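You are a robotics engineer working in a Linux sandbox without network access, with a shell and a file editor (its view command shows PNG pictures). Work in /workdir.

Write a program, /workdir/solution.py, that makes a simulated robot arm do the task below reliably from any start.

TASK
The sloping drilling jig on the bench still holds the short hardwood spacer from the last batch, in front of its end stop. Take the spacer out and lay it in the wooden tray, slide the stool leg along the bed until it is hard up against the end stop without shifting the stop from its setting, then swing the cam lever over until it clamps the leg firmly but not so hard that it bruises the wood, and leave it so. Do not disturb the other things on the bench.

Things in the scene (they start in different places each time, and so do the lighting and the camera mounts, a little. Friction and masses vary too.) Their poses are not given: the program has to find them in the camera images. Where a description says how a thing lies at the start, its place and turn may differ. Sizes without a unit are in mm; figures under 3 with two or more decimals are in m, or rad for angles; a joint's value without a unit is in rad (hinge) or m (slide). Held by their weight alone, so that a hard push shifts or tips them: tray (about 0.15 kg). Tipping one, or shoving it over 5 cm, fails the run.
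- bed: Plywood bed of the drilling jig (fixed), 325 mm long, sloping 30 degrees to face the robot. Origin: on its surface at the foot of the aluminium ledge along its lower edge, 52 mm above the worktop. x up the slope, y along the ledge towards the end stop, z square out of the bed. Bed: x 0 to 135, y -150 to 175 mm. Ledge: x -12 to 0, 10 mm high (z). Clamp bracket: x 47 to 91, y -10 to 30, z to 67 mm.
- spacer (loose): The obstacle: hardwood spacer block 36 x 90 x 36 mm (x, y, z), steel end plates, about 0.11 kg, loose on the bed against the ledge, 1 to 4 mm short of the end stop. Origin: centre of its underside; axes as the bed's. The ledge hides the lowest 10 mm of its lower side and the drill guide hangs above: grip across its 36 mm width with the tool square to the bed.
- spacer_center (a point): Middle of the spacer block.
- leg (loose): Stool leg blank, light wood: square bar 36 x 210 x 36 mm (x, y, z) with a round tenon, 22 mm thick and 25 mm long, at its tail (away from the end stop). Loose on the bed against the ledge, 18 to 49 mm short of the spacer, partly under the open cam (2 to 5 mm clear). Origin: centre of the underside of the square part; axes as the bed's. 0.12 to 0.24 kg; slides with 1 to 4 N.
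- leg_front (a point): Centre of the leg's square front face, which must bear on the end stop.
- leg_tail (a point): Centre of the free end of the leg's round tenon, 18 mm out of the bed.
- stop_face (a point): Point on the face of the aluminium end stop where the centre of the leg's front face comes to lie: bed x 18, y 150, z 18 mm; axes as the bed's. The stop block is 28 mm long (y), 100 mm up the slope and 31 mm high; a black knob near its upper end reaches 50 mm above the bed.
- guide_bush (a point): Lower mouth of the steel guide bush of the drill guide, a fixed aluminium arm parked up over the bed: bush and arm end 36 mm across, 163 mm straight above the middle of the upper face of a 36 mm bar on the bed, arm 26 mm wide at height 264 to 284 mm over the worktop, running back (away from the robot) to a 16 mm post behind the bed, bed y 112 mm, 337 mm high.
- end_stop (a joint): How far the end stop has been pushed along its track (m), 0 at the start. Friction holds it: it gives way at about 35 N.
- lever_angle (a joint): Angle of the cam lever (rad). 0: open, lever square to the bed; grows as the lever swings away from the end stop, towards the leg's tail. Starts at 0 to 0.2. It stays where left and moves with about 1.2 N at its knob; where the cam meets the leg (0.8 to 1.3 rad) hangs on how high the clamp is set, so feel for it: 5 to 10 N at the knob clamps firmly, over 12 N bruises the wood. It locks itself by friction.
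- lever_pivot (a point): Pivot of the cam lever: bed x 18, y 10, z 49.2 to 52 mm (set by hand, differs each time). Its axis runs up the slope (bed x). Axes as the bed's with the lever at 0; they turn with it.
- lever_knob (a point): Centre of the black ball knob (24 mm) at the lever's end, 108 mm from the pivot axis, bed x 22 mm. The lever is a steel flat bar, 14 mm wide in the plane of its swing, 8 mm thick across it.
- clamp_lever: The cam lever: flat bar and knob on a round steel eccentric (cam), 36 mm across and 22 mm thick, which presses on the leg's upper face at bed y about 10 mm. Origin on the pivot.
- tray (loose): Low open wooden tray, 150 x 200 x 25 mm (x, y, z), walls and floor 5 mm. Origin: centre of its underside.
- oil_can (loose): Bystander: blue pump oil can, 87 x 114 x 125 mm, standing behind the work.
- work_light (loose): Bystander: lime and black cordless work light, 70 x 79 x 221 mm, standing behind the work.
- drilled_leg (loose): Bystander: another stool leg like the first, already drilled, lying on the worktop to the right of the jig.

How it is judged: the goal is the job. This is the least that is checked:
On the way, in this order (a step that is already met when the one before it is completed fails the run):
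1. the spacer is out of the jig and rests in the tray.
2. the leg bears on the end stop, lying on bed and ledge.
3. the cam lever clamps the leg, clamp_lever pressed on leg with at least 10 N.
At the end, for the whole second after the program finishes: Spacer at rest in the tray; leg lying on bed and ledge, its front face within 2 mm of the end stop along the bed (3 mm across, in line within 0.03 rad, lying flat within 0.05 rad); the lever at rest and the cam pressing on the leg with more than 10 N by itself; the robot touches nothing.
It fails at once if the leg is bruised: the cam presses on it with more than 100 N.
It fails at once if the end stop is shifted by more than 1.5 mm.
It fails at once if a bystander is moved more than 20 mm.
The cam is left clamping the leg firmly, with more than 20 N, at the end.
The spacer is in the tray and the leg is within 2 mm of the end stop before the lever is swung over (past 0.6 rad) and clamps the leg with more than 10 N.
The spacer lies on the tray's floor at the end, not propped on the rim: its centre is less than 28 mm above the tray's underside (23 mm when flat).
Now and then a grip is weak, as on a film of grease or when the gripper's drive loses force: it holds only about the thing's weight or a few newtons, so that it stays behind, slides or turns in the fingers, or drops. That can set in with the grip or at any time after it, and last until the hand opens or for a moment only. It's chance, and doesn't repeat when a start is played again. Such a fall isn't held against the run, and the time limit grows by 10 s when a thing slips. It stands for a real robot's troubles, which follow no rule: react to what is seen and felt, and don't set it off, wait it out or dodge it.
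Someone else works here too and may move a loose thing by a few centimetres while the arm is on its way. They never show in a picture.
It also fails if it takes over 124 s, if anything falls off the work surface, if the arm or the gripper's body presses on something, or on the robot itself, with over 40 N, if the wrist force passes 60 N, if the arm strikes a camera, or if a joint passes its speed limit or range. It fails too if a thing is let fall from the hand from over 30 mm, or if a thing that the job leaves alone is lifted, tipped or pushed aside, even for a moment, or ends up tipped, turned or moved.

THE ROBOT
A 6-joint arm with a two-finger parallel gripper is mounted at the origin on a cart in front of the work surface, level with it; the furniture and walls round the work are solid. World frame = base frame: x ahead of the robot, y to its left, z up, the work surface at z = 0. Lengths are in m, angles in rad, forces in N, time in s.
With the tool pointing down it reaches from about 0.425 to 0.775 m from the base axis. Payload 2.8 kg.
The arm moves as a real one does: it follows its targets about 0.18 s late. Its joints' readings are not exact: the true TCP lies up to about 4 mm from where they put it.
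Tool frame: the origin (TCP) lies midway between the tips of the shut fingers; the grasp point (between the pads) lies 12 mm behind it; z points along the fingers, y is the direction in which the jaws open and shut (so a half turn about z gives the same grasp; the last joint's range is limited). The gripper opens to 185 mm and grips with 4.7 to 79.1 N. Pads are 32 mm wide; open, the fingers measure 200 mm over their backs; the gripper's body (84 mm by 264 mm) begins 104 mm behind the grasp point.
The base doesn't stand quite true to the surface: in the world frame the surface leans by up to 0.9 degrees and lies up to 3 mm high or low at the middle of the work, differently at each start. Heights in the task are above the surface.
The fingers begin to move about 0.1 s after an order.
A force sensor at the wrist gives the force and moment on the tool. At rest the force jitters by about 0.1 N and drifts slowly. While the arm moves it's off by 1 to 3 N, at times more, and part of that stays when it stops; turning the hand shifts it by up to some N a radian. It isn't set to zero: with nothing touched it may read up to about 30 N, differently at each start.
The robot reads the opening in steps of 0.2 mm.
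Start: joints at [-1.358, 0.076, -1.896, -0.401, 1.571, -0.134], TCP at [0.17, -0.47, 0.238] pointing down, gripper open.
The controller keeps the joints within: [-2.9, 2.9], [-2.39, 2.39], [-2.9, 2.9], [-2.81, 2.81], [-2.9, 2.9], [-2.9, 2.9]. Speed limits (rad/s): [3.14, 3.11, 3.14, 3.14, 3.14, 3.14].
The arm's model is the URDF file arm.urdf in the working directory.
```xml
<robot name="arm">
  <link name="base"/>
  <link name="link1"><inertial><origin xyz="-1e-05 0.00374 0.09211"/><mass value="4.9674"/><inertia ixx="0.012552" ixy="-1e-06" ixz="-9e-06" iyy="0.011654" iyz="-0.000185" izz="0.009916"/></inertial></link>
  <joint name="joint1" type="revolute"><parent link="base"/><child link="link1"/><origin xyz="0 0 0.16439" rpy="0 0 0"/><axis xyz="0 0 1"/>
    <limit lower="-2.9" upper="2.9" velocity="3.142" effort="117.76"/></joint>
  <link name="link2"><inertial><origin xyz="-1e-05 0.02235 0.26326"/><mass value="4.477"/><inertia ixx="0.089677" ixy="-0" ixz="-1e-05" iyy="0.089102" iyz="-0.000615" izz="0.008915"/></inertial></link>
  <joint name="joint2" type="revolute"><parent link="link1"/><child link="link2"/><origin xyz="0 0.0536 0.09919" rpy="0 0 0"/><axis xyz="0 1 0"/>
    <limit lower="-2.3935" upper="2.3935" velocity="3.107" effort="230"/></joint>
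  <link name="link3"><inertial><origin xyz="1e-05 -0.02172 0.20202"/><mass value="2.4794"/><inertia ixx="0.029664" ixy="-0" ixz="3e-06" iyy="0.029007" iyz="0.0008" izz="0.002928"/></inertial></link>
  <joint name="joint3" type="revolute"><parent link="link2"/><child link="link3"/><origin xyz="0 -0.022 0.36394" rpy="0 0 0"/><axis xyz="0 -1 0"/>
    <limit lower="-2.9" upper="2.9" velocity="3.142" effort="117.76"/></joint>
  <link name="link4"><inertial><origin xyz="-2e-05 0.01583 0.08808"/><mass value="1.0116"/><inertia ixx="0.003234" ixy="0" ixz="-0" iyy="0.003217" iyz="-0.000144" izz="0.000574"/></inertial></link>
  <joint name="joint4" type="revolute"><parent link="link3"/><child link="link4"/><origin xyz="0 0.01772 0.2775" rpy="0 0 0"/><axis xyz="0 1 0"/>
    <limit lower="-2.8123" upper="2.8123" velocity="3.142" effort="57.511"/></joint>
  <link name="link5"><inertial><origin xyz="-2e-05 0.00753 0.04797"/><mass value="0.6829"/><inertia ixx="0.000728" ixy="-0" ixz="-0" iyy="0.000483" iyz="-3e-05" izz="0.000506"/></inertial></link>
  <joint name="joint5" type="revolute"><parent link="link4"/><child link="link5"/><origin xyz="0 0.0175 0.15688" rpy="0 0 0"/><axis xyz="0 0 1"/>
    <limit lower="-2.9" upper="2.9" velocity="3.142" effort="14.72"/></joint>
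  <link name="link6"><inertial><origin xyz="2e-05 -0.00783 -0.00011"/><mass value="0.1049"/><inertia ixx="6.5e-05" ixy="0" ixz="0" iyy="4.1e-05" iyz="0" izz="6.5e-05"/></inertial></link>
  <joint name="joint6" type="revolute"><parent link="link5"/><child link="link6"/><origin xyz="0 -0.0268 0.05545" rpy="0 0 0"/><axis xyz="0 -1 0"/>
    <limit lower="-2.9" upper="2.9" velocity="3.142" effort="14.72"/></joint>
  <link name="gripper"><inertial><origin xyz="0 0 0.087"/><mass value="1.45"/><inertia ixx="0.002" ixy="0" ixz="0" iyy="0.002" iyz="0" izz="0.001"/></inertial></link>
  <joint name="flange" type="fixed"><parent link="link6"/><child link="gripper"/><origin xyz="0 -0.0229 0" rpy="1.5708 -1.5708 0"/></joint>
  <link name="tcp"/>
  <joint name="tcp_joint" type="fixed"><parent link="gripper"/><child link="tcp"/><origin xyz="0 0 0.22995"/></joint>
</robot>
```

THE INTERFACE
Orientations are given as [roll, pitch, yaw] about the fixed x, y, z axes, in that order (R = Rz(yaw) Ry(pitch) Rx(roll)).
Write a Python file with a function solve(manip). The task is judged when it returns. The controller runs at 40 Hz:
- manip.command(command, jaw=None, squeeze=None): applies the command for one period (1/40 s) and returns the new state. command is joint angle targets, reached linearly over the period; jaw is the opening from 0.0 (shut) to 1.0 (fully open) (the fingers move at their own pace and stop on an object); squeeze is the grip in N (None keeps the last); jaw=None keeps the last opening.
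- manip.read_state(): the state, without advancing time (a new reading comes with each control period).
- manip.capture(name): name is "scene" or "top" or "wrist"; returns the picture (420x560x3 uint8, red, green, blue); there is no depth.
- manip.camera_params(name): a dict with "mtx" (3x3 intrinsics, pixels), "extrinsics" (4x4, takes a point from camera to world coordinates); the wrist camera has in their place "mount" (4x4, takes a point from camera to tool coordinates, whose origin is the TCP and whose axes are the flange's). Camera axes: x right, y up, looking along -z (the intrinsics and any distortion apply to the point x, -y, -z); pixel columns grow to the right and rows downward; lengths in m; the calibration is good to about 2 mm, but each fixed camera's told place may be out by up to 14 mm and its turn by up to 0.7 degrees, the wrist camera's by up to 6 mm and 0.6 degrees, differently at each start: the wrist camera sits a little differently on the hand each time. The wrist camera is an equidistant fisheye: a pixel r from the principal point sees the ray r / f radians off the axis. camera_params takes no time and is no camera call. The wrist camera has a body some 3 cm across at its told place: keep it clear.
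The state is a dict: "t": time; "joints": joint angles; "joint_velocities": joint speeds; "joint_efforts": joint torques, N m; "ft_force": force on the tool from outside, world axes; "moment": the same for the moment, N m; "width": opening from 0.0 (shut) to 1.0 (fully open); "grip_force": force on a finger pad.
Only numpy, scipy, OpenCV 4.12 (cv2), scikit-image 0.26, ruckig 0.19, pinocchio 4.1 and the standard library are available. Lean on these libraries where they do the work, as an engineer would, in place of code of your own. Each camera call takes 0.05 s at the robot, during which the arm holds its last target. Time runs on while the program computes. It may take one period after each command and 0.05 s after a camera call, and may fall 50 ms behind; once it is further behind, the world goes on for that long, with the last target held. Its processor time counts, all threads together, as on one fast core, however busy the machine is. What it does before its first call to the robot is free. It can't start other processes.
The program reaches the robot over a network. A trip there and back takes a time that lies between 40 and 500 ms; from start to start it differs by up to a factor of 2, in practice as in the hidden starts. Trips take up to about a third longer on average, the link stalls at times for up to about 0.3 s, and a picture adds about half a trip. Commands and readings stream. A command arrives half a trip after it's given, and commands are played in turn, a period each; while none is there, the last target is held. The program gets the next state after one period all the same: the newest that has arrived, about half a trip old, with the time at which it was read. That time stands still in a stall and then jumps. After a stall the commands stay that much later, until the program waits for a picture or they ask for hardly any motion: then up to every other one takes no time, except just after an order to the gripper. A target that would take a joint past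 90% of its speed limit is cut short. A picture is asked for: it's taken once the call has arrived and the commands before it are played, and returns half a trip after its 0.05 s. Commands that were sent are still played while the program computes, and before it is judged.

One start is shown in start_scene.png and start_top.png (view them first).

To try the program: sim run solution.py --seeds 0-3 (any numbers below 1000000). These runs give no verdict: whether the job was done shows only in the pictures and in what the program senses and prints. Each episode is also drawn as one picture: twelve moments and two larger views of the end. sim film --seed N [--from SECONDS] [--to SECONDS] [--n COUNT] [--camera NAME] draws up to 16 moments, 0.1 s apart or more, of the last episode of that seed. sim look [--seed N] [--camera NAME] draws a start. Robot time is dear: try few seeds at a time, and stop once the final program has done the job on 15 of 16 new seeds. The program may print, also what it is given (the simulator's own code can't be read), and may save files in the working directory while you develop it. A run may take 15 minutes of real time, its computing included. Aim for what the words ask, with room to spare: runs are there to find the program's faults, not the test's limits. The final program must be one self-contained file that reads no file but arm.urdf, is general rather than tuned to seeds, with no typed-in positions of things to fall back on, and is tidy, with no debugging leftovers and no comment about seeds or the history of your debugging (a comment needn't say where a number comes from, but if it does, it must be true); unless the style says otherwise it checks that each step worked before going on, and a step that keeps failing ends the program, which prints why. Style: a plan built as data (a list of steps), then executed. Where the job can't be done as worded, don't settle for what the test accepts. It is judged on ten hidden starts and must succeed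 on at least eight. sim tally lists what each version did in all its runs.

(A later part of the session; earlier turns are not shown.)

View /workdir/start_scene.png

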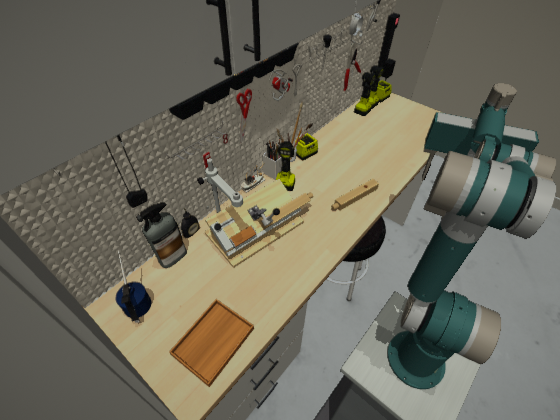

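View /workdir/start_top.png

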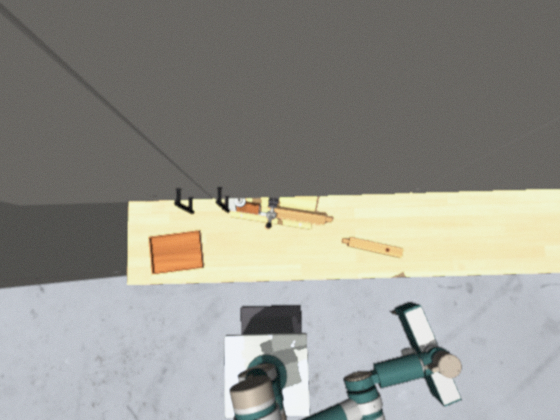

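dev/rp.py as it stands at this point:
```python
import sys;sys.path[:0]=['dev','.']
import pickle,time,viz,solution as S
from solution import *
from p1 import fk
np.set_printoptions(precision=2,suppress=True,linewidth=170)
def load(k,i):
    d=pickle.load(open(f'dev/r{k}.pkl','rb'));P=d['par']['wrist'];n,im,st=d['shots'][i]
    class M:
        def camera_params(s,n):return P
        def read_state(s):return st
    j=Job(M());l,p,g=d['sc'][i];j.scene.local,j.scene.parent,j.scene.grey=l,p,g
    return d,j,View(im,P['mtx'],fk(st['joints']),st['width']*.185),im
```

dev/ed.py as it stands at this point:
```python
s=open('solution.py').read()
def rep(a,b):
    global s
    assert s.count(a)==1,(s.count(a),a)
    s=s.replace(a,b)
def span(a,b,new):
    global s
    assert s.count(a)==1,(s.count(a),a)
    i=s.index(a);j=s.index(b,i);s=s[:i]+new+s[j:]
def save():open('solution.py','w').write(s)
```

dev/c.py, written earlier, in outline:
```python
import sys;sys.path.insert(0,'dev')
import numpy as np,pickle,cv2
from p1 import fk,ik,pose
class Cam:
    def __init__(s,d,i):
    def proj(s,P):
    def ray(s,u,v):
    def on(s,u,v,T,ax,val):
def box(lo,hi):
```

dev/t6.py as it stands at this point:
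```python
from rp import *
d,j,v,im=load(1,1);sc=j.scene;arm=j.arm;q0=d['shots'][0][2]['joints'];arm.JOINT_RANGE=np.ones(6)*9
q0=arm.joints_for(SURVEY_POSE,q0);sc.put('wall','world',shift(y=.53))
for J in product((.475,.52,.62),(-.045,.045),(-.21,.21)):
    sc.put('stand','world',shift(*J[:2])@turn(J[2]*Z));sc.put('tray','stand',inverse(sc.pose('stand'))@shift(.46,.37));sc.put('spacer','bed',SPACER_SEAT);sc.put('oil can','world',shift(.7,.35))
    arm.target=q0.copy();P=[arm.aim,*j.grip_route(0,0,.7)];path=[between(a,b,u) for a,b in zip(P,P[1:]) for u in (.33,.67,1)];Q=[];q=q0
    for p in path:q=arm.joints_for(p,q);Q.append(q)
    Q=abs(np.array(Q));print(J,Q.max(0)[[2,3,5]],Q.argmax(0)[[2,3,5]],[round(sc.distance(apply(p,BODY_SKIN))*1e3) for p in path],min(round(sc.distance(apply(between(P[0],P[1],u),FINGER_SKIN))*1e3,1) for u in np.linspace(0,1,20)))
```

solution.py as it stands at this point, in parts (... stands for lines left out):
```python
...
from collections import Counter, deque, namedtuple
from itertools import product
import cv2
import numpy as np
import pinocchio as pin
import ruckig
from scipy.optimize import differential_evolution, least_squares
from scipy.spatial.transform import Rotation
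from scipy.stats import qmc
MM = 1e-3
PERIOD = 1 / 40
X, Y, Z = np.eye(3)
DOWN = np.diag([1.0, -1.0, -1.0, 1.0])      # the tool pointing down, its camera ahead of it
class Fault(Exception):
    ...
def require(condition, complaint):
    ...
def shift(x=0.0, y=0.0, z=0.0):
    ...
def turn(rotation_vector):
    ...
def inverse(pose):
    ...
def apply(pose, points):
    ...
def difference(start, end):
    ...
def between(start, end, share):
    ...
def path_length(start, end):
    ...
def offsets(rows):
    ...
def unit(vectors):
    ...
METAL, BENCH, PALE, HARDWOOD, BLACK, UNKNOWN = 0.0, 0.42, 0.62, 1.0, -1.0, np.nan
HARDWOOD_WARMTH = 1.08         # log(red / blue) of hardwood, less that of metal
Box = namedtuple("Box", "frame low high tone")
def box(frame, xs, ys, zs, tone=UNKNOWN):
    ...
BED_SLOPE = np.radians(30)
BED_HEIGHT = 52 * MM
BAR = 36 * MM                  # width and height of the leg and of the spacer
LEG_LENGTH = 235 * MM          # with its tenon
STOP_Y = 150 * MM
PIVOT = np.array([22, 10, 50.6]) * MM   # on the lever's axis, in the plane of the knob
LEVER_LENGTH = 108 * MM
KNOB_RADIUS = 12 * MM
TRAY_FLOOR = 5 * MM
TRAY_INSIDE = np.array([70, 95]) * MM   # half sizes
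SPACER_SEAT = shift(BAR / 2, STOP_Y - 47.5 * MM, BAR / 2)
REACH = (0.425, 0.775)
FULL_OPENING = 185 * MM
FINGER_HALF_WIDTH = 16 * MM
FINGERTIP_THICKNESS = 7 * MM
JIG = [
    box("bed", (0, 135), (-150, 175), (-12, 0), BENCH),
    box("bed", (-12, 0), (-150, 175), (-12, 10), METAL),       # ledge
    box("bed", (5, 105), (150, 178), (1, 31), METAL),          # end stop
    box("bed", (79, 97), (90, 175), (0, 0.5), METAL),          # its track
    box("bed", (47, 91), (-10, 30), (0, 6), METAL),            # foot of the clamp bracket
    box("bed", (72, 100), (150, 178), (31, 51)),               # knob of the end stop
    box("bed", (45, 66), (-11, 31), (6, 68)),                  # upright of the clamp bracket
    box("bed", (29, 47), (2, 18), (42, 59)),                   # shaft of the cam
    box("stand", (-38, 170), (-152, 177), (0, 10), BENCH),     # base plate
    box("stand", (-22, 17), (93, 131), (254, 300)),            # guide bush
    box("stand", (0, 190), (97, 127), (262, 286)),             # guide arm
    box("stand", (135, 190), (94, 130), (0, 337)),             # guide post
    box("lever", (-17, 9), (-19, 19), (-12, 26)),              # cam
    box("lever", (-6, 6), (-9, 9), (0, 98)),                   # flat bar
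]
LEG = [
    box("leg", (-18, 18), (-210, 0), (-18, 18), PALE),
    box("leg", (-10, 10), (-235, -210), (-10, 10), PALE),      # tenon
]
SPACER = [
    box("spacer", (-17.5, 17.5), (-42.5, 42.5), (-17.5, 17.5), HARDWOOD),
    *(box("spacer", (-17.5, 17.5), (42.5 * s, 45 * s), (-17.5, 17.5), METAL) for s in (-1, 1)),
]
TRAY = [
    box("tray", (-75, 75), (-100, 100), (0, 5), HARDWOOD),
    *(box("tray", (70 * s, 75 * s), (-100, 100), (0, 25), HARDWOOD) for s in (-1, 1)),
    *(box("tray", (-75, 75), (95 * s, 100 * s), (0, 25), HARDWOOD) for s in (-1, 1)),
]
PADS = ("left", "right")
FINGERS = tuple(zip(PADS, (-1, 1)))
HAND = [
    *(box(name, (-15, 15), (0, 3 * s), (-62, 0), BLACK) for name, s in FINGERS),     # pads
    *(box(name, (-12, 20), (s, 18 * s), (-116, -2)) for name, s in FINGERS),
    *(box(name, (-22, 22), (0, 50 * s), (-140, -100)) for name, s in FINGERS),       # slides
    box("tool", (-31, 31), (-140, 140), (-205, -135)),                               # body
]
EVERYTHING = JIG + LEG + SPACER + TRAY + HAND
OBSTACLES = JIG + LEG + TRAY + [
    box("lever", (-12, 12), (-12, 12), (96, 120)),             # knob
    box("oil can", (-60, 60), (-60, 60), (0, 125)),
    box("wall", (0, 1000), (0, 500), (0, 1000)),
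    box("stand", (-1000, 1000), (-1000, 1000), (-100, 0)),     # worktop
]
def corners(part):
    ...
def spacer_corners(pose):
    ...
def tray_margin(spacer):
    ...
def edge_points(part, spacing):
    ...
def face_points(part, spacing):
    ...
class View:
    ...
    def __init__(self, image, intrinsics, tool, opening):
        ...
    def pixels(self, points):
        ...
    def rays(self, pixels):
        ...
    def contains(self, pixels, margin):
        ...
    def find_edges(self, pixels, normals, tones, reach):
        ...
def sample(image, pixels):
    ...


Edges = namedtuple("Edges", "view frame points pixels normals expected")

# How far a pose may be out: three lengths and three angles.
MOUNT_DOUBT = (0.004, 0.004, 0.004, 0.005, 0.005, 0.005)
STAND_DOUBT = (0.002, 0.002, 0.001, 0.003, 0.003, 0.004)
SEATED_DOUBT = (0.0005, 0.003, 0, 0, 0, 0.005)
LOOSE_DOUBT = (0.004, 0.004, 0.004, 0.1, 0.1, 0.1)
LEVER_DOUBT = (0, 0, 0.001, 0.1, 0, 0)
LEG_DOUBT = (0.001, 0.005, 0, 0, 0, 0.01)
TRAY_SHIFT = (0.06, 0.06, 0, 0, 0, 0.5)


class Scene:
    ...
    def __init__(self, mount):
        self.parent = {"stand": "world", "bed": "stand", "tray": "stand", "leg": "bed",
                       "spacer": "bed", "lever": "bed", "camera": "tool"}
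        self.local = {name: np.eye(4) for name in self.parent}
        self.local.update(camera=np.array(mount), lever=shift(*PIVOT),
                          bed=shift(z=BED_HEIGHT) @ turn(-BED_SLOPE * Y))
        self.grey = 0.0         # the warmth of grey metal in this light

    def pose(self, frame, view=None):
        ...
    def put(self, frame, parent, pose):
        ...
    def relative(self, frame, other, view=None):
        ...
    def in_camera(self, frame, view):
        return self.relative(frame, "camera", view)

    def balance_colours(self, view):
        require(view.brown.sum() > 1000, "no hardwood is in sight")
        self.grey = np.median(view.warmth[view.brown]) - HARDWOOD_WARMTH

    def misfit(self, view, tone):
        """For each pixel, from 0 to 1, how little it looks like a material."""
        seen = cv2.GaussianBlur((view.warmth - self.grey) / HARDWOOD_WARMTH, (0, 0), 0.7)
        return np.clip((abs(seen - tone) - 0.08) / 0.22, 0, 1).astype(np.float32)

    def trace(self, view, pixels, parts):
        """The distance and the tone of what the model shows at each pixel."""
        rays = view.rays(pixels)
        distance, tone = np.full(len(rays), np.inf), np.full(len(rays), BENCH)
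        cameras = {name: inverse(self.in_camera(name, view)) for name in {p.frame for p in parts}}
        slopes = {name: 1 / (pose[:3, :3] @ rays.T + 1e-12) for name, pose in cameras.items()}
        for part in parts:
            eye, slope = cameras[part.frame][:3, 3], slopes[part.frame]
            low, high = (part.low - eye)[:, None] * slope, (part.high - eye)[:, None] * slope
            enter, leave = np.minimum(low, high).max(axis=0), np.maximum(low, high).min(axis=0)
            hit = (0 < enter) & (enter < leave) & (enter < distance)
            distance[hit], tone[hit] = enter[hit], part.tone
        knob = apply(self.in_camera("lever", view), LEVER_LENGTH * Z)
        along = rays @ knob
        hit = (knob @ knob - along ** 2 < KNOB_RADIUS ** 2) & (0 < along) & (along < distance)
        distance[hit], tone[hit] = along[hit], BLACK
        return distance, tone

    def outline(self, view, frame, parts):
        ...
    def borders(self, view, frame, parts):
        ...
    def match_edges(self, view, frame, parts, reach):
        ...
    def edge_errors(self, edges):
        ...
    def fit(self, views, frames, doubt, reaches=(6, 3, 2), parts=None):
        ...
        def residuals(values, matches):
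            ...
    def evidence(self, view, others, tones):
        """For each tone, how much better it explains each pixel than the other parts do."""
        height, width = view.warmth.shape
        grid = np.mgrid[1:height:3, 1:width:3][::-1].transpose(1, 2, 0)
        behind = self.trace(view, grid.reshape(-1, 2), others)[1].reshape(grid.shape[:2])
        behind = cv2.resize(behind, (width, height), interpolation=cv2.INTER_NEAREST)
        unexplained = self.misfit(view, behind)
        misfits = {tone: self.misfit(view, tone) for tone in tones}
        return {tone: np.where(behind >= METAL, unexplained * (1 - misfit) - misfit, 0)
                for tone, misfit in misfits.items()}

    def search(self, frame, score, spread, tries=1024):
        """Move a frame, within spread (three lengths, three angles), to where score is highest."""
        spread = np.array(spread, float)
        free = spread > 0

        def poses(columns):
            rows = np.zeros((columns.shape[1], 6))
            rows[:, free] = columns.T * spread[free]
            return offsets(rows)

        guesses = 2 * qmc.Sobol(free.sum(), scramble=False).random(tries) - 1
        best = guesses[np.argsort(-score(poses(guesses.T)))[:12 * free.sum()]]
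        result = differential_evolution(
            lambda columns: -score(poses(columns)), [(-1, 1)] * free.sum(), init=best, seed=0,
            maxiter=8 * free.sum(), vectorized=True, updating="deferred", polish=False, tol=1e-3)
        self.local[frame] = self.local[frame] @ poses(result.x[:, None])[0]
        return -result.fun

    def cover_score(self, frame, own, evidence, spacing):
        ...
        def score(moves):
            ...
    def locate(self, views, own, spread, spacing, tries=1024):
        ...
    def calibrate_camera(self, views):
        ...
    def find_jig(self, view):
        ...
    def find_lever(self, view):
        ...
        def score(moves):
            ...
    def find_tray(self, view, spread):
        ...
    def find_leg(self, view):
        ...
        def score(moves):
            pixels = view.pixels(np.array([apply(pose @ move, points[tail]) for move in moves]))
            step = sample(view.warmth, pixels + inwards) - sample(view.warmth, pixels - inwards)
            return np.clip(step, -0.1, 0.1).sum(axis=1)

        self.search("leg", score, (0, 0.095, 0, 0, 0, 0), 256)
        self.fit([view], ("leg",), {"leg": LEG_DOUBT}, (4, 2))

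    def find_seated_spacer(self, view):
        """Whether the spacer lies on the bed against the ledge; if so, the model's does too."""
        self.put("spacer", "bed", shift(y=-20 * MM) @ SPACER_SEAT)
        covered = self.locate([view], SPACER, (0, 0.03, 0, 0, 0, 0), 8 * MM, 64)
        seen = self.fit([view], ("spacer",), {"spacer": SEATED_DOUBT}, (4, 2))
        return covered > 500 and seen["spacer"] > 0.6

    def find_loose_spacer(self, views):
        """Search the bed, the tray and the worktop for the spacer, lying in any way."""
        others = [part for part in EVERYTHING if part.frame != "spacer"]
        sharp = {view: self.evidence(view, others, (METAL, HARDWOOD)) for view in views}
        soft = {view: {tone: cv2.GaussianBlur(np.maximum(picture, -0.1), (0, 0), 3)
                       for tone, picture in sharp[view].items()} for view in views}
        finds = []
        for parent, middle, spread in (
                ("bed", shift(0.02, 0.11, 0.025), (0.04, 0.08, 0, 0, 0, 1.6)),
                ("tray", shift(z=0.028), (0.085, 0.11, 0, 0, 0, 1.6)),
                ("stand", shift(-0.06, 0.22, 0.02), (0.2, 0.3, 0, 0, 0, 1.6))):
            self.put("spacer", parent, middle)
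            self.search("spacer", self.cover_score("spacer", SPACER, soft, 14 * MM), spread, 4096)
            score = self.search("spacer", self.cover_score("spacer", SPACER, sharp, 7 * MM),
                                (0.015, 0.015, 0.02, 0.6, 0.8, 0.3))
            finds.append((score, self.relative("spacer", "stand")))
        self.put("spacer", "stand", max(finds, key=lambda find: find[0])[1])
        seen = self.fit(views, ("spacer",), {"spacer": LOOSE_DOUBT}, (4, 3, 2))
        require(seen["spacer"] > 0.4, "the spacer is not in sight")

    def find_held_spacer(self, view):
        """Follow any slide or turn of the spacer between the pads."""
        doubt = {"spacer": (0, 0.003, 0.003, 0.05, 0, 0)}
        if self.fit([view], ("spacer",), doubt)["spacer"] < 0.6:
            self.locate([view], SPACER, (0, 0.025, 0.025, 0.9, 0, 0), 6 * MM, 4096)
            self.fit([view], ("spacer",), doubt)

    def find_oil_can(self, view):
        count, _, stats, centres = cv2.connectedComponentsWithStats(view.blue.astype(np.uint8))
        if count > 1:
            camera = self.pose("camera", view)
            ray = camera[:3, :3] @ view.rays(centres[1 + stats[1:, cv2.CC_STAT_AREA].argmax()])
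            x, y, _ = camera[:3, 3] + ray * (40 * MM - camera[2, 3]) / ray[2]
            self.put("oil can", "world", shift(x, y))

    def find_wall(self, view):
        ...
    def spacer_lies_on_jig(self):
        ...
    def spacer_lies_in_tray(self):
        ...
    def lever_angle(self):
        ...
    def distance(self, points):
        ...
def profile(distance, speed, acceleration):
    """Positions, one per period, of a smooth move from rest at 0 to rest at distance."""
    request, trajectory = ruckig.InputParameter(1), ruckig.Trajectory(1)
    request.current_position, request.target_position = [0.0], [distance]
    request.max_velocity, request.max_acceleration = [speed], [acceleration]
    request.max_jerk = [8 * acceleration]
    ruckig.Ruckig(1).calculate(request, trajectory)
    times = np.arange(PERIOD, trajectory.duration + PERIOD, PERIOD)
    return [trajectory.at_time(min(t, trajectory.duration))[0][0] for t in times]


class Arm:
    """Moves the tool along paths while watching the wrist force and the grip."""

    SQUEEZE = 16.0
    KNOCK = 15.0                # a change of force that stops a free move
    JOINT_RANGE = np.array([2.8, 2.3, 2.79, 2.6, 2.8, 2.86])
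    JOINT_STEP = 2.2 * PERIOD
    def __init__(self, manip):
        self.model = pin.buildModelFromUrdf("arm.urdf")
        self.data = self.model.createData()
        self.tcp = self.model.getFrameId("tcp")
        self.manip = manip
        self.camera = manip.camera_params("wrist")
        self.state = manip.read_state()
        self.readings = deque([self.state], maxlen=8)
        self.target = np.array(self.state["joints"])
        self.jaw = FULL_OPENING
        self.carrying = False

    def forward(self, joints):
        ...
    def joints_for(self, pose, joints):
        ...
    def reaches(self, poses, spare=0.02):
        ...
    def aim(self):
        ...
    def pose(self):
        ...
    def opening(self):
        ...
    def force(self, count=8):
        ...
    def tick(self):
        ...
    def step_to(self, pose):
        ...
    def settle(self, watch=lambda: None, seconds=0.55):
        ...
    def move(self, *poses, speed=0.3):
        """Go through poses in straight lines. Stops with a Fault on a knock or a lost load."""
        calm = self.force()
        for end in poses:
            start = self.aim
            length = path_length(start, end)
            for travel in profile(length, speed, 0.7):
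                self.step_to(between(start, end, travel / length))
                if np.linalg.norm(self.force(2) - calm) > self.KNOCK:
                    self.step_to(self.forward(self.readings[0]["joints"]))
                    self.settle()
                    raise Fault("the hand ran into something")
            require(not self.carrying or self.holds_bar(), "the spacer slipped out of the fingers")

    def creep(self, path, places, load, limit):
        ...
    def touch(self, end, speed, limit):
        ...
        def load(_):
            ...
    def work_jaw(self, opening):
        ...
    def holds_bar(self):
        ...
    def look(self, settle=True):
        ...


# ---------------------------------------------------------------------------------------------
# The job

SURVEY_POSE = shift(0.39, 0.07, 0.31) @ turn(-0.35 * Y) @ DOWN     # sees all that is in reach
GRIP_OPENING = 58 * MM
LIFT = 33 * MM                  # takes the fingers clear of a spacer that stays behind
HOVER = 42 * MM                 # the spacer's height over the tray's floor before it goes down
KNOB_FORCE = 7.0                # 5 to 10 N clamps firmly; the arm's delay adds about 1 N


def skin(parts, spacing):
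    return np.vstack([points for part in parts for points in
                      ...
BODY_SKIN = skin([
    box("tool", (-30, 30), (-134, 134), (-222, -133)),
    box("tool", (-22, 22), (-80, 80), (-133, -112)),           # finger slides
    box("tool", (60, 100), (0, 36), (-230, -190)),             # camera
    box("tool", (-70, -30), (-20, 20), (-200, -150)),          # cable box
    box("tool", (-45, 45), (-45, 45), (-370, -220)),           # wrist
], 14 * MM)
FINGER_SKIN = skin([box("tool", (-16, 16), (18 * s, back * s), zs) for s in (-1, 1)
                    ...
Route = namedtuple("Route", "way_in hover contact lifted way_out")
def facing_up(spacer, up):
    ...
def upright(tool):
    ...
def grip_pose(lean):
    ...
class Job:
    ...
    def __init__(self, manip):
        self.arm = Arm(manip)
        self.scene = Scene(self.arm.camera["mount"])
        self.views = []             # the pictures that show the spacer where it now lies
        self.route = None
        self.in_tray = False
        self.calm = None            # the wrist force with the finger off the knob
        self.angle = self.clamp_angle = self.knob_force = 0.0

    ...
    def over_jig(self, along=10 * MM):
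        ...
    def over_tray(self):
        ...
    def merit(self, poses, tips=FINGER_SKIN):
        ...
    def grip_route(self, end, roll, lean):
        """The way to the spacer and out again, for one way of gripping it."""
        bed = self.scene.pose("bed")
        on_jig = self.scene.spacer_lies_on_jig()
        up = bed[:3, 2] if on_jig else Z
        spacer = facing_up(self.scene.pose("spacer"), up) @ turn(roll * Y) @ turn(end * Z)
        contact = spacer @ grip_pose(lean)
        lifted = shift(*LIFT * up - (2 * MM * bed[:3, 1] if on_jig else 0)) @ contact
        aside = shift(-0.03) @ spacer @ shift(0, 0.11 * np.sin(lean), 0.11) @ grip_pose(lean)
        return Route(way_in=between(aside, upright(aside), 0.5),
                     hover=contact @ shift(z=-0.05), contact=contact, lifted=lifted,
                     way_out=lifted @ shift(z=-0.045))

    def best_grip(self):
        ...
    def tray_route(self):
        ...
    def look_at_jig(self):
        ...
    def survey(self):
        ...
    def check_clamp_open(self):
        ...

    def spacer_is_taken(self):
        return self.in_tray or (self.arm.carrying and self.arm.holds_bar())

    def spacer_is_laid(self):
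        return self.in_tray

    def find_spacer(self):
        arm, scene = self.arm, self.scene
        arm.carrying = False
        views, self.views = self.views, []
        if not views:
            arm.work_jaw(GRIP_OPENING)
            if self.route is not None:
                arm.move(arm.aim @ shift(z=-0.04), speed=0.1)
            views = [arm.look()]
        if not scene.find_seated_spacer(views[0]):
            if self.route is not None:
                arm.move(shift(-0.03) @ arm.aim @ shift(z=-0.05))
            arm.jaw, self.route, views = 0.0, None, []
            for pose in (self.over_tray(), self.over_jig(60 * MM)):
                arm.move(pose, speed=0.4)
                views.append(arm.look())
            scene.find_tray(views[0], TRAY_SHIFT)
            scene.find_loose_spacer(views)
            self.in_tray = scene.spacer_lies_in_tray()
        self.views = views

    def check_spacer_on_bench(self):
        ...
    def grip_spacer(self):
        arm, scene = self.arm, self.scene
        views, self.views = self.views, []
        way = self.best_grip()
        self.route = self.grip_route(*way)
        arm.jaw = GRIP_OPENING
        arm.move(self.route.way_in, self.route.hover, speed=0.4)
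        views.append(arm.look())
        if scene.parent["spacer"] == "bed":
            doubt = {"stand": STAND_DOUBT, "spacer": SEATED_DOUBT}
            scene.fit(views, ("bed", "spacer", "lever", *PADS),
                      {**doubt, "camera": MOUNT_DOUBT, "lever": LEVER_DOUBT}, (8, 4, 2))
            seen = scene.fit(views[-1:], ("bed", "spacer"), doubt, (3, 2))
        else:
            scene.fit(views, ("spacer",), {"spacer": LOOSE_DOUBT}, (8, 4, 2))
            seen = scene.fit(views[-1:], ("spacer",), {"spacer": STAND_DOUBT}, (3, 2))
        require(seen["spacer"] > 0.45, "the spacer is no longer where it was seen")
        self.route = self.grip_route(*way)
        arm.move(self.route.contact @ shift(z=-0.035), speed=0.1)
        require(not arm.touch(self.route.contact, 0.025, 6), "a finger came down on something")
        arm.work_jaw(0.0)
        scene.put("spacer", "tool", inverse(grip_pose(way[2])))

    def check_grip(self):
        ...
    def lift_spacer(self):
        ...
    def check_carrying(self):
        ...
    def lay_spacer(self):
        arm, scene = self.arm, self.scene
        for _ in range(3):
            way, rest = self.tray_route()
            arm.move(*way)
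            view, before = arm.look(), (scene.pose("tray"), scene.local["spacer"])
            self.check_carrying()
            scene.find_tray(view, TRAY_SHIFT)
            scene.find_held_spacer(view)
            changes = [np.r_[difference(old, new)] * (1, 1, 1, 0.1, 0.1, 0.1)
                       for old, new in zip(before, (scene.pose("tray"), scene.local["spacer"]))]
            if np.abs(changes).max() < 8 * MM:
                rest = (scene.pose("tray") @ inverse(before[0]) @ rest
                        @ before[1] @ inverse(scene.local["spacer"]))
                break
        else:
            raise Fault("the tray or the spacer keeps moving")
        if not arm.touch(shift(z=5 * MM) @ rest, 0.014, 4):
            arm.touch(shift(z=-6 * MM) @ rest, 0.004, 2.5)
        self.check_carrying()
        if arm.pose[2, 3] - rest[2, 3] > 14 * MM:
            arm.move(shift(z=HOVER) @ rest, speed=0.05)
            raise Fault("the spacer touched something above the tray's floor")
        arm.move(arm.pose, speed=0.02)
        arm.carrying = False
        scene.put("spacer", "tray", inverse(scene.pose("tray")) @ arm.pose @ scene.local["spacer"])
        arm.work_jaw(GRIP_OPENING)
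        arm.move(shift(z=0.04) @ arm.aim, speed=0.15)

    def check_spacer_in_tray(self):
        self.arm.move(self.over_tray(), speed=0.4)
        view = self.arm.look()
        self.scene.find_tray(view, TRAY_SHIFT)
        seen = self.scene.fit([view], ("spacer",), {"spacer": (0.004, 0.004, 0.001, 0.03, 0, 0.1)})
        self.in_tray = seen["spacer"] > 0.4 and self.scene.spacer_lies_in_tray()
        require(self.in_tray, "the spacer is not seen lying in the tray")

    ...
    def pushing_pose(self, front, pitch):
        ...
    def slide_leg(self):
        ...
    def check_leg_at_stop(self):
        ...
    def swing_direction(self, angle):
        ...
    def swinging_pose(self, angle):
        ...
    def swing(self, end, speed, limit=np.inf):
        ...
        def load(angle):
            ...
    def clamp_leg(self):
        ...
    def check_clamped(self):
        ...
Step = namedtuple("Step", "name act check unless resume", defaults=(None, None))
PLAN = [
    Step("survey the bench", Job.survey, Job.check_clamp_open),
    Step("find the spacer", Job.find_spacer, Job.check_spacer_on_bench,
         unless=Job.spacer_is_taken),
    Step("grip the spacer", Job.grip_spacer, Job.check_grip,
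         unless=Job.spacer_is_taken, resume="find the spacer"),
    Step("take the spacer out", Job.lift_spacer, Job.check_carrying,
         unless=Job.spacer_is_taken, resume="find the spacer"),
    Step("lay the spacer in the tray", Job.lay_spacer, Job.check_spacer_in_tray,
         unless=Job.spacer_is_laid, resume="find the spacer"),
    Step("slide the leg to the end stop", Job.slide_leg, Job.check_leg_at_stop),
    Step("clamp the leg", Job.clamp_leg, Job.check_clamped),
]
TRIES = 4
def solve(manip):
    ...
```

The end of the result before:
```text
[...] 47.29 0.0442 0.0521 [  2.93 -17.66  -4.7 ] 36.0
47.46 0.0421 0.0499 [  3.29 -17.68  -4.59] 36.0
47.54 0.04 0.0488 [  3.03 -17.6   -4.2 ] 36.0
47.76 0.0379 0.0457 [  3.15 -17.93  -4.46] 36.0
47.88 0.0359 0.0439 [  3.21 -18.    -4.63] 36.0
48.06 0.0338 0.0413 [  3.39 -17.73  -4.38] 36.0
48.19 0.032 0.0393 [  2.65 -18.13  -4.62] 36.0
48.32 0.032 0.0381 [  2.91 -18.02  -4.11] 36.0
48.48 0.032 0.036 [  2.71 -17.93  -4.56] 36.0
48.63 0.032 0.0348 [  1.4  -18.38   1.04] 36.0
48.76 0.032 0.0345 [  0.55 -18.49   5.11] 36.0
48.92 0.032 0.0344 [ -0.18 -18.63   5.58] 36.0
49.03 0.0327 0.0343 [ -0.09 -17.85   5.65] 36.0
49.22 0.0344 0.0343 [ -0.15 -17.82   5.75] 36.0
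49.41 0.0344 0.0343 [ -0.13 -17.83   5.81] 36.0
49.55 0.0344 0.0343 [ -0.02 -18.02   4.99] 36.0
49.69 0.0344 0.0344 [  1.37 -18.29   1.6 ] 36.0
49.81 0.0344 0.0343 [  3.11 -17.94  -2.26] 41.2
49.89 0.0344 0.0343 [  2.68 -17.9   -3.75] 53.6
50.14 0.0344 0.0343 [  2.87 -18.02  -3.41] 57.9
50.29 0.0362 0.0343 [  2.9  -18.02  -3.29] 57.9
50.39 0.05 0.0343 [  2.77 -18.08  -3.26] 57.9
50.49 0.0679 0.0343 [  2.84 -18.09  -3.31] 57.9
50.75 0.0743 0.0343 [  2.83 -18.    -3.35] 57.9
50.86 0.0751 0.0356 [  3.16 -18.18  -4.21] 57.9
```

```bash
cd /workdir; for k in 3 4 5 6 7; do grep -E "fit 1 (spacer|tray)=" dev/r$k.txt | tail -n 4; echo; done; python - <<'E'
import sys;sys.path[:0]=['dev']
from rp import *
d,j,v,im=load(9,9);sc=j.scene;sc.find_tray(v,TRAY_SHIFT);sc.find_held_spacer(v);print(v.tool,sc.pose('tray')*1000,sc.pose('spacer',v)*1000,sc.pose('stand')*1000,sep='\n')
print(sc.fit([v],('tray',),{'tray':(.01,.01,.01,.03,.03,.1)}),sc.pose('tray')*1000)
cv2.imwrite('dev/a.png',viz.overlay(S,sc,v,im,z=3))
d,j,v,im=load(9,10);sc=j.scene
print(sc.fit([v],('tray',),{'tray':(.01,.01,.01,.03,.03,.1)}),sc.pose('tray')*1000)
E
```

View /workdir/dev/a.png

```text
19.0 fit 1 tray=0.91 | tray[-111.1  377.1   -2.8] d[ 4.6  5.6 -1.4] r0.081
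19.0 fit 1 spacer=0.79 | spacer[-7.9 -0.   2.2] d[-0.1 -0.   0.3] r0.001
29.2 fit 1 tray=0.90 | tray[-111.2  376.6   -3.8] d[-0.   0.7 -1. ] r0.002
29.2 fit 1 spacer=0.90 | spacer[  1.2 -39.9  24.1] d[ 0.2 -0.3 -0.1] r0.009

20.1 fit 1 tray=0.99 | tray[-65.7 319.7  -0.1] d[-2.1  2.2 -0.3] r0.006
20.1 fit 1 spacer=0.80 | spacer[-8.1 -0.   2.1] d[-0.1 -0.   0.5] r0.008
30.9 fit 1 tray=0.94 | tray[-65.5 319.9  -0.8] d[-0.7 -0.3 -0.7] r0.005
30.9 fit 1 spacer=0.91 | spacer[ 1.4  0.4 23.3] d[ 0.1 -0.1  0.2] r0.001

20.2 fit 1 tray=0.85 | tray[-31.5 419.3   2.9] d[-2.5  1.9  1.3] r0.011
20.2 fit 1 spacer=0.90 | spacer[-8.2 -0.   1.6] d[-0.1 -0.   0. ] r0.001
31.0 fit 1 tray=0.85 | tray[-31.5 418.4   2.6] d[-0.4  0.3 -0.3] r0.005
31.0 fit 1 spacer=0.91 | spacer[  1.  -38.8  22.6] d[-0.2  0.7 -0. ] r0.012

23.8 fit 1 tray=0.85 | tray[-29.5 382.3   0.4] d[0.2 3.2 0.4] r0.004
23.8 fit 1 spacer=0.84 | spacer[-8.7 -0.   3.6] d[-0.1 -0.   0.3] r0.005
35.4 fit 1 tray=0.89 | tray[-29.2 382.   -0.7] d[ 0.3  0.8 -1. ] r0.003
35.4 fit 1 spacer=0.80 | spacer[  0.5 -39.1  21.2] d[-0.3  0.5 -0. ] r0.005

37.7 fit 1 tray=0.96 | tray[-29.  381.4   0.5] d[2.9 2.9 0.2] r0.001
37.7 fit 1 spacer=0.73 | spacer[-8.7 -0.   3. ] d[ 0.   0.  -0.1] r0.002
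49.0 fit 1 tray=0.90 | tray[-28.3 381.   -0.3] d[ 0.1  0.7 -0.8] r0.008
49.0 fit 1 spacer=0.82 | spacer[  0.6 -39.4  21.8] d[-0.  0. -0.] r0.004

[[ 0.94 -0.1   0.34  0.49]
 [-0.09 -1.   -0.03  0.36]
 [ 0.34 -0.   -0.94  0.07]
 [ 0.    0.    0.    1.  ]]
[[ 995.19   97.96    2.93  484.43]
 [ -97.95  995.19   -0.78  402.06]
 [  -2.99    0.49 1000.      1.38]
 [   0.      0.      0.   1000.  ]]
[[  97.31 -995.25    4.11  480.3 ]
 [ 995.25   97.3    -0.91  361.84]
 [   0.51    4.18  999.99   64.59]
 [   0.      0.      0.   1000.  ]]
[[ 999.38   35.2     2.93  501.47]
 [ -35.2   999.38   -0.78  -17.88]
 [  -2.95    0.68 1000.     -2.1 ]
 [   0.      0.      0.   1000.  ]]
{'tray': np.float64(0.875)} [[ 995.25   97.28    4.69  484.41]
 [ -97.26  995.25   -3.49  402.03]
 [  -5.01    3.01  999.98    1.4 ]
 [   0.      0.      0.   1000.  ]]
{'tray': np.float64(0.8811188811188811)} [[ 995.31   96.67    2.42  484.87]
 [ -96.65  995.29   -7.28  401.46]
 [  -3.11    7.01  999.97    0.5 ]
 [   0.      0.      0.   1000.  ]]
```

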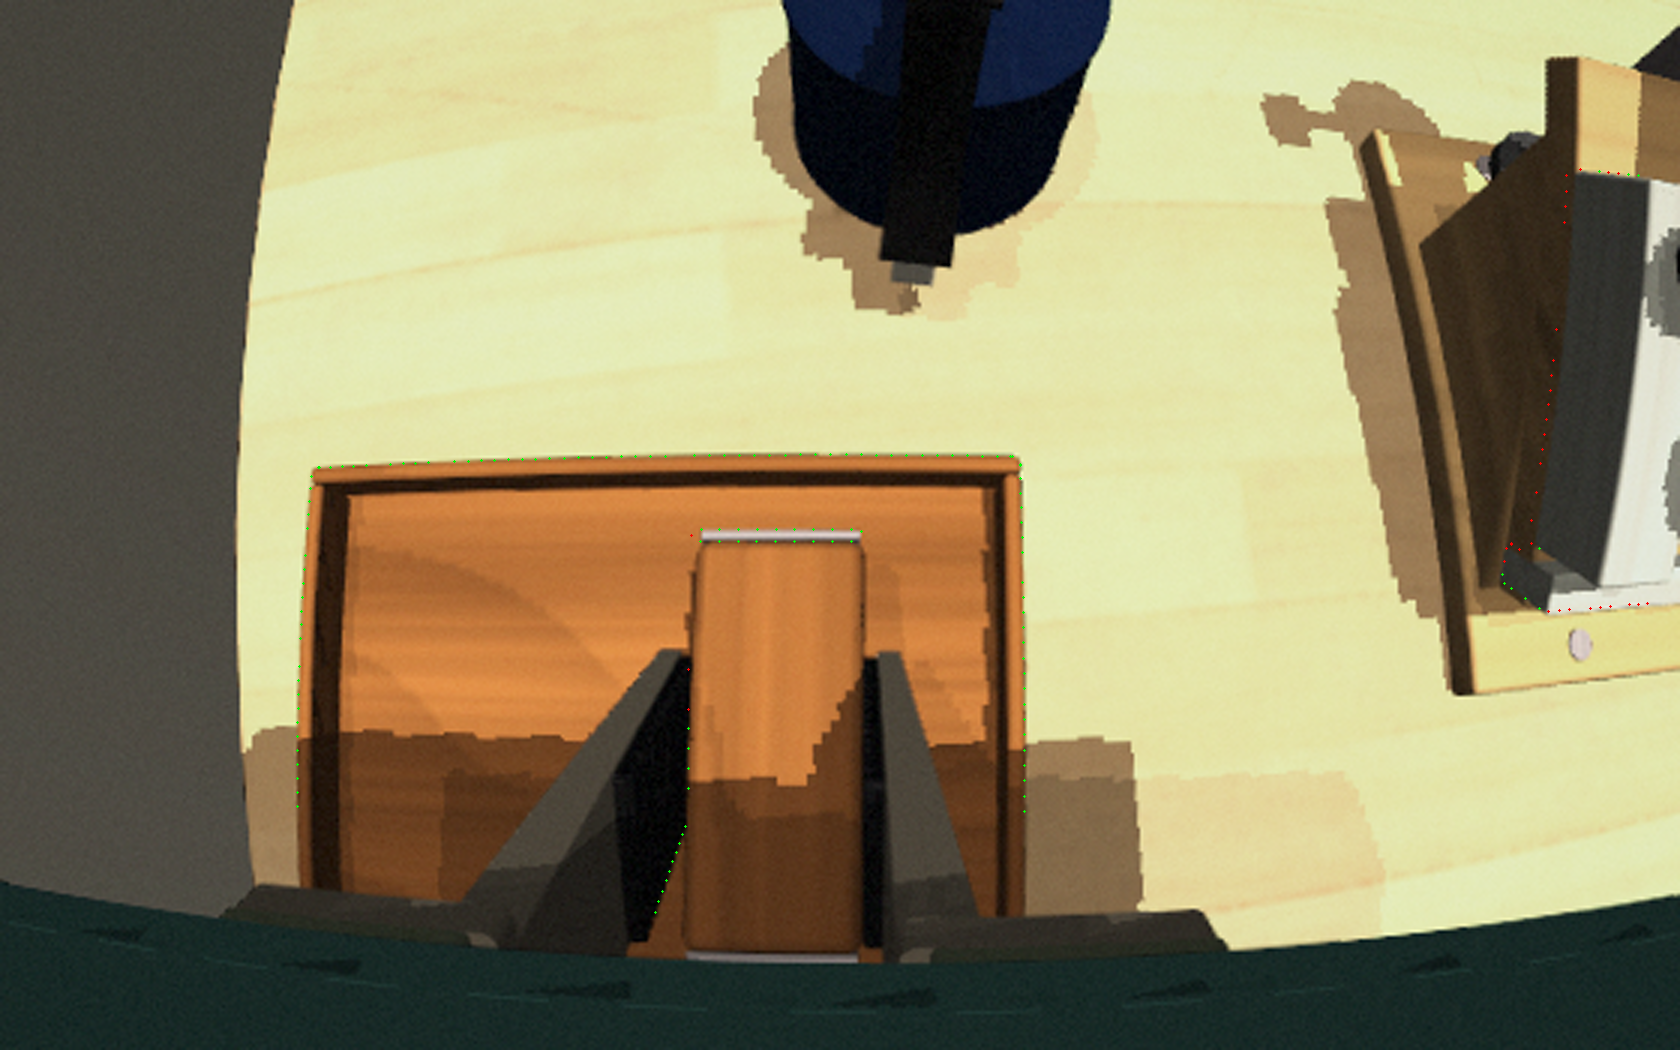

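```bash
cd /workdir; python - <<'E'
import sys;sys.path[:0]=['dev']
from ed import *
span('    def misfit(','    def trace(','')
span('        unexplained = self.misfit','    def search(','''        seen = cv2.GaussianBlur((view.warmth - self.grey) / HARDWOOD_WARMTH, (0, 0), 0.5)
        gains = {tone: np.clip((abs(seen - behind) - abs(seen - tone)) / 0.3, -1, 1) for tone in tones}
        return {tone: np.where(behind >= METAL, gain, 0).astype(np.float32)
                for tone, gain in gains.items()}

''')
span('    def find_seated_spacer','    def find_held_spacer','''    def find_seated_spacer(self, view):
        """Whether the spacer lies on the bed by the ledge; if so, the model's does too."""
        self.put("spacer", "bed", shift(10 * MM, -20 * MM) @ SPACER_SEAT)
        covered = self.locate([view], SPACER, (0.014, 0.03, 0, 0, 0, 0.2), 5 * MM, 256)
        self.spacer_doubt = FLAT_DOUBT
        return covered > 500 and self.fit_spacer([view]) > 0.6

    def fit_spacer(self, views, reaches=(6, 3, 2)):
        return self.fit(views, ("spacer",), {"spacer": self.spacer_doubt}, reaches)["spacer"]

    def find_loose_spacer(self, views):
        """Search the bed, the tray and the worktop for the spacer, lying flat or propped up."""
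        others = [part for part in EVERYTHING if part.frame != "spacer"]
        sharp = {view: self.evidence(view, others, (METAL, HARDWOOD)) for view in views}
        soft = {view: {tone: cv2.GaussianBlur(np.maximum(picture, -0.1 - tone), (0, 0), 3)
                       for tone, picture in sharp[view].items()} for view in views}
        finds = []
        for parent, (x, y, floor), (wide, long) in (("bed", (0.02, 0.11, 0), (0.04, 0.08)),
                                                    ("tray", (0, 0, TRAY_FLOOR), (0.085, 0.11)),
                                                    ("stand", (-0.06, 0.2, 0), (0.22, 0.3))):
            self.put("spacer", parent, shift(x, y, floor + BAR / 2))
            self.search("spacer", self.cover_score("spacer", SPACER, soft, 14 * MM),
                        (wide, long, 0, 0, 0, 1.6), 4096)
            for rise, spread, doubt, favour in (
                    (0, (0.01, 0.01, 0, 0, 0, 0.2), FLAT_DOUBT, 1.15),
                    (0.016, (0.015, 0.015, 0.018, 0.6, 0.8, 0.3), LOOSE_DOUBT, 1.0)):
                self.local["spacer"] = self.local["spacer"] @ shift(z=rise)
                score = self.cover_score("spacer", SPACER, sharp, 7 * MM)
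                covered = self.search("spacer", score, spread, 512)
                self.spacer_doubt = doubt
                seen = self.fit_spacer(views, (4, 2))
                if covered > 100 and seen > 0.45:
                    finds.append((favour * covered * seen, doubt, self.relative("spacer", "stand")))
        require(finds, "the spacer is not in sight")
        _, self.spacer_doubt, pose = max(finds, key=lambda find: find[0])
        self.put("spacer", "stand", pose)

''')
rep('SEATED_DOUBT = (0.0005, 0.003, 0, 0, 0, 0.005)','FLAT_DOUBT = (0.004, 0.004, 0, 0, 0, 0.1)')
rep('''# the warmth of grey metal in this light
''','''# the warmth of grey metal in this light
        self.spacer_doubt = FLAT_DOUBT
''')
span('    def find_spacer(self):','            for pose in (self.over_tray()','''    def find_spacer(self):
        """Look for it in the jig if the hand is there, else all over the bench."""
        arm, scene = self.arm, self.scene
        views, route = self.views, self.route
        arm.carrying, self.views, self.route = False, [], None
        if arm.aim[2, 3] < 0.15:
            arm.work_jaw(GRIP_OPENING)
            arm.move(arm.aim @ shift(z=-0.04), speed=0.15)
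        if route is not None:
            views = [arm.look()]
        if not (views and scene.find_seated_spacer(views[0])):
            if route is not None:
                arm.move(route.way_in)
            arm.jaw, views = 0.0, []
''')
rep('self.over_jig(60 * MM)','shift(-0.04) @ self.over_jig(40 * MM)')
span('''        if scene.parent["spacer"] == "bed":''','        self.route = self.grip_route(*way)\n        arm.move(self.route.contact','''        if scene.parent["spacer"] == "bed":
            doubt = {"stand": STAND_DOUBT, "spacer": FLAT_DOUBT}
            scene.fit(views, ("bed", "spacer", "lever", *PADS),
                      {**doubt, "camera": MOUNT_DOUBT, "lever": LEVER_DOUBT}, (8, 4, 2))
            scene.fit(views[-1:], ("bed", "spacer"), doubt, (3, 2))
        else:
            scene.fit_spacer(views, (8, 4, 2))
        seen = scene.fit(views[-1:], ("spacer",), {"spacer": (0.002, 0.002, 0, 0, 0, 0)}, (3, 2))
        require(seen["spacer"] > 0.45, "the spacer is no longer where it was seen")
''')
span('''        bed = self.scene.pose("bed")
        on_jig''','        aside =','''        bed = self.scene.pose("bed")
        up = bed[:3, 2] if self.scene.spacer_lies_on_jig() else Z
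        spacer = facing_up(self.scene.pose("spacer"), up) @ turn(roll * Y) @ turn(end * Z)
        contact = spacer @ grip_pose(lean)
        lifted = shift(*LIFT * Z - 2 * MM * bed[:3, 1]) @ contact
''')
rep('LIFT = 33 * MM ','LIFT = 38 * MM ')
rep('''        for _ in range(3):
            way, rest''','''        self.route = None
        for _ in range(3):
            way, rest''')
rep('''        scene.put("spacer", "tray", inverse(scene.pose("tray")) @ arm.pose @ scene.local["spacer"])
''','''        laid = inverse(scene.pose("tray")) @ arm.pose @ scene.local["spacer"]
        scene.put("spacer", "tray", shift(*laid[:2, 3], TRAY_FLOOR + BAR / 2)
                  @ turn(np.arctan2(laid[1, 0], laid[0, 0]) * Z))
''')
span('        seen = self.scene.fit([view], ("spacer",), {"spacer": (0.004, 0.004, 0.001','        require(self.in_tray','''        seen = self.scene.fit_spacer([view], (10, 4, 2))
        self.in_tray = seen > 0.45 and self.scene.spacer_lies_in_tray()
''')
rep('''        calm = self.force()
        for end in poses:''','''        limit = max(self.KNOCK, np.linalg.norm(self.force() - self.tare) + 6)
        for end in poses:''')
rep('self.force(2) - calm) > self.KNOCK','self.force(2) - self.tare) > limit')
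rep('''        self.target = np.array(self.state["joints"])
''','''        self.tare = self.force()
        self.target = np.array(self.state["joints"])
''')
rep('KNOCK = 15.0                # a change of force that stops a free move','KNOCK = 18.0                # the force that stops a free move')
save()
E
cat > dev/t7.py <<'E'
from rp import *
import c
O=[]
for a in sys.argv[1:]:
    k,i=map(int,a.split(':'));d,j,v0,im=load(k,i);_,_,v1,_=load(k,i+1);sc=j.scene;t=time.process_time()
    f=sc.fit_spacer;s0=sc.search
    def se(*a):r=s0(*a);print('  ',round(r),end='');return r
    def ff(*a):r=f(*a);print('  ',sc.parent['spacer'],round(r,2),sc.local['spacer'][:3,3]*1e3);return r
    sc.find_tray(v0,TRAY_SHIFT);sc.fit_spacer=ff;sc.search=se
    try:sc.find_loose_spacer([v0,v1])
    except Fault as e:print(e)
    print(a,round(time.process_time()-t,2),sc.local['spacer'][:3,3]*1e3,sc.local['spacer'][2,:3],'in tray',sc.spacer_lies_in_tray())
    try:print(j.best_grip())
    except Fault as e:print(e)
    o=cv2.resize(im[:350,:,::-1],None,fx=1.2,fy=1.2)
    for e in c.box([-18,-45,-18],[18,45,18]):cv2.polylines(o,[(v0.pixels(apply(sc.in_camera('spacer',v0),e/1e3))*1.2).astype(np.int32)],False,(0,255,0))
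    O.append(o)
while len(O)%3:O.append(O[0]*0)
cv2.imwrite('dev/a.png',np.vstack([np.hstack(O[i:i+3]) for i in range(0,len(O),3)]))
E
cat > dev/t8.py <<'E'
from rp import *
for k in map(int,sys.argv[1:]):
    d,j,w,_=load(k,0);_,_,v,_=load(k,1);ref=load(k,3)[1].scene;sc=Scene(d['par']['wrist']['mount'])
    sc.balance_colours(v);sc.calibrate_camera([w,v]);sc.find_jig(v);sc.find_tray(v,(.25,.5,0,0,0,1.6));sc.find_leg(v);sc.find_oil_can(v);sc.find_wall(v)
    print(k,sc.find_seated_spacer(v),*[difference(sc.pose(n),ref.pose(n))[0]*1e3 for n in ('stand','tray','leg')],sc.local['spacer'][:3,3]*1e3,sc.local['spacer'][1,0].round(3),sc.pose('wall')[1,3].round(3),sc.pose('oil can')[:2,3])
E
export OMP_NUM_THREADS=1; python dev/t7.py 8:5 9:5 9:12 10:6; python dev/t8.py 3 4 5 6; python dev/t6.py | cut -c1-150
```

```text
   -2110   -1889   bed 0.01 [ 69.3423 173.4343  18.    ]
   -1121   bed 0.0 [ 86.4362 170.6491  24.3627]
   -44   -371   tray 0.38 [-33.1168  65.4839  23.    ]
   -258   tray 0.74 [-33.2528  73.192   20.487 ]
   1521   1220   stand 0.83 [-142.7698  117.6689   18.    ]
   1621   stand 0.49 [-143.7014  115.9038   30.434 ]
8:5 1.51 [-142.7698  117.6689   18.    ] [-0. -0.  1.] in tray False
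[3.141592653589793, 0, -0.7]
   -1115   -929   bed 0.09 [  4.9464 202.706   18.    ]
   331   bed 0.14 [  6.6566 215.259   15.9885]
   -23   -220   tray 0.72 [-32.9132  76.5999  23.    ]
   -79   tray 0.39 [-32.3363  69.7092  55.3386]
   2456   2313   stand 0.83 [ 11.592 223.397  18.   ]
   2588   stand 0.87 [ 11.3948 223.4315  20.1316]
9:5 1.47 [ 11.3948 223.4315  20.1316] [ 0.0139 -0.0046  0.9999] in tray False
[3.141592653589793, 0, -0.35]
   -2296   -2688   bed 0.04 [47.1952 21.6277 18.    ]
   -1680   bed 0.12 [40.6118  7.4974 45.8202]
   87   -63   tray 0.85 [ -0.8437 -39.1565  23.    ]
   5   tray 0.44 [ -1.7891 -38.1189  30.2785]
   62   -135   stand 0.81 [-34.0633 379.6868  18.    ]
   4   stand 0.52 [-35.8043 380.0271  32.4071]
the spacer is not in sight
9:12 1.5 [-35.8043 380.0271  32.4071] [ 0.0997 -0.1072  0.9892] in tray False
[0, 0, 0]
   -1911   -2193   bed 0.0 [46.0116 25.9994 18.    ]
   -2124   bed 0.0 [43.6393 15.6012 16.0966]
   148   -104   tray 0.72 [-13.3001 -20.7695  23.    ]
   -13   tray 0.92 [-13.4856 -20.5906  26.0494]
   129   -230   stand 0.73 [-78.04   298.7619  18.    ]
   -13   stand 0.9 [-78.6702 298.8633  25.3437]
the spacer is not in sight
10:6 1.49 [-78.6702 298.8633  25.3437] [0.0292 0.0222 0.9993] in tray True
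[0, 0, 0]
3 True [-0.02 -1.56  1.15] [ 0.46 -1.41  0.85] [ 0.04 -1.51  1.13] [ 18.3  102.21  18.  ] 0.004 0.531 [0.7  0.37]
4 True [ 0.49 -2.03  0.53] [ 0.49 -2.01  0.68] [ 0.49 -1.99  0.52] [ 18.48 102.52  18.  ] 0.002 0.534 [0.67 0.39]
5 True [-0.12 -1.04  0.47] [ 0.83 -0.94  1.03] [-0.1  -1.05  0.48] [ 17.86 101.77  18.  ] -0.003 0.537 [0.67 0.3 ]
6 True [ 1.24 -1.57 -1.02] [ 1.01 -1.53 -1.35] [ 1.1  -1.6  -1.05] [ 18.3  102.12  18.  ] -0.014 0.529 [0.67 0.39]
(0.475, -0.045, -0.21) [2.48 1.28 2.51] [0 8 5] [82, 48, 36, 41, 49, 54, 43, 35, 29, 28, 20, 20, 29, 39, 49] 26.1
(0.475, -0.045, 0.21) [2.74 2.54 1.95] [4 8 4] [71, 53, 44, 49, 53, 54, 43, 35, 29, 28, 20, 20, 29, 39, 49] 18.6
(0.475, 0.045, -0.21) [2.44 0.93 2.71] [0 0 5] [76, 40, 36, 41, 49, 54, 43, 35, 29, 28, 20, 20, 29, 39, 49] 22.5
(0.475, 0.045, 0.21) [2.52 1.94 2.21] [1 8 5] [68, 42, 44, 49, 53, 54, 43, 35, 29, 28, 20, 20, 29, 39, 49] 18.5
(0.52, -0.045, -0.21) [2.45 1.23 2.45] [0 8 5] [100, 50, 36, 41, 49, 54, 43, 35, 29, 28, 20, 20, 29, 39, 49] 27.4
(0.52, -0.045, 0.21) [2.6  2.36 1.89] [4 8 3] [79, 59, 44, 49, 53, 54, 43, 35, 29, 28, 20, 20, 29, 39, 49] 29.0
(0.52, 0.045, -0.21) [2.41 0.95 2.65] [0 0 5] [87, 44, 36, 41, 49, 54, 43, 35, 29, 28, 20, 20, 29, 39, 49] 27.1
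(0.52, 0.045, 0.21) [2.49 1.89 2.12] [0 8 4] [77, 45, 44, 49, 53, 54, 43, 35, 29, 28, 20, 20, 29, 39, 49] 28.1
(0.62, -0.045, -0.21) [2.38 1.08 2.35] [0 8 5] [145, 72, 36, 41, 49, 45, 43, 35, 29, 28, 20, 20, 29, 39, 49] 27.4
(0.62, -0.045, 0.21) [2.46 2.05 1.8 ] [0 8 3] [110, 73, 44, 49, 53, 54, 43, 35, 29, 28, 20, 20, 29, 39, 49] 32.8
(0.62, 0.045, -0.21) [2.35 0.99 2.54] [0 0 5] [132, 68, 36, 41, 49, 40, 30, 20, 11, 20, 20, 20, 29, 39, 49] 27.4
(0.62, 0.045, 0.21) [2.43 1.73 1.99] [0 8 3] [107, 59, 44, 49, 53, 54, 43, 35, 29, 28, 20, 20, 29, 39, 49] 32.1
```

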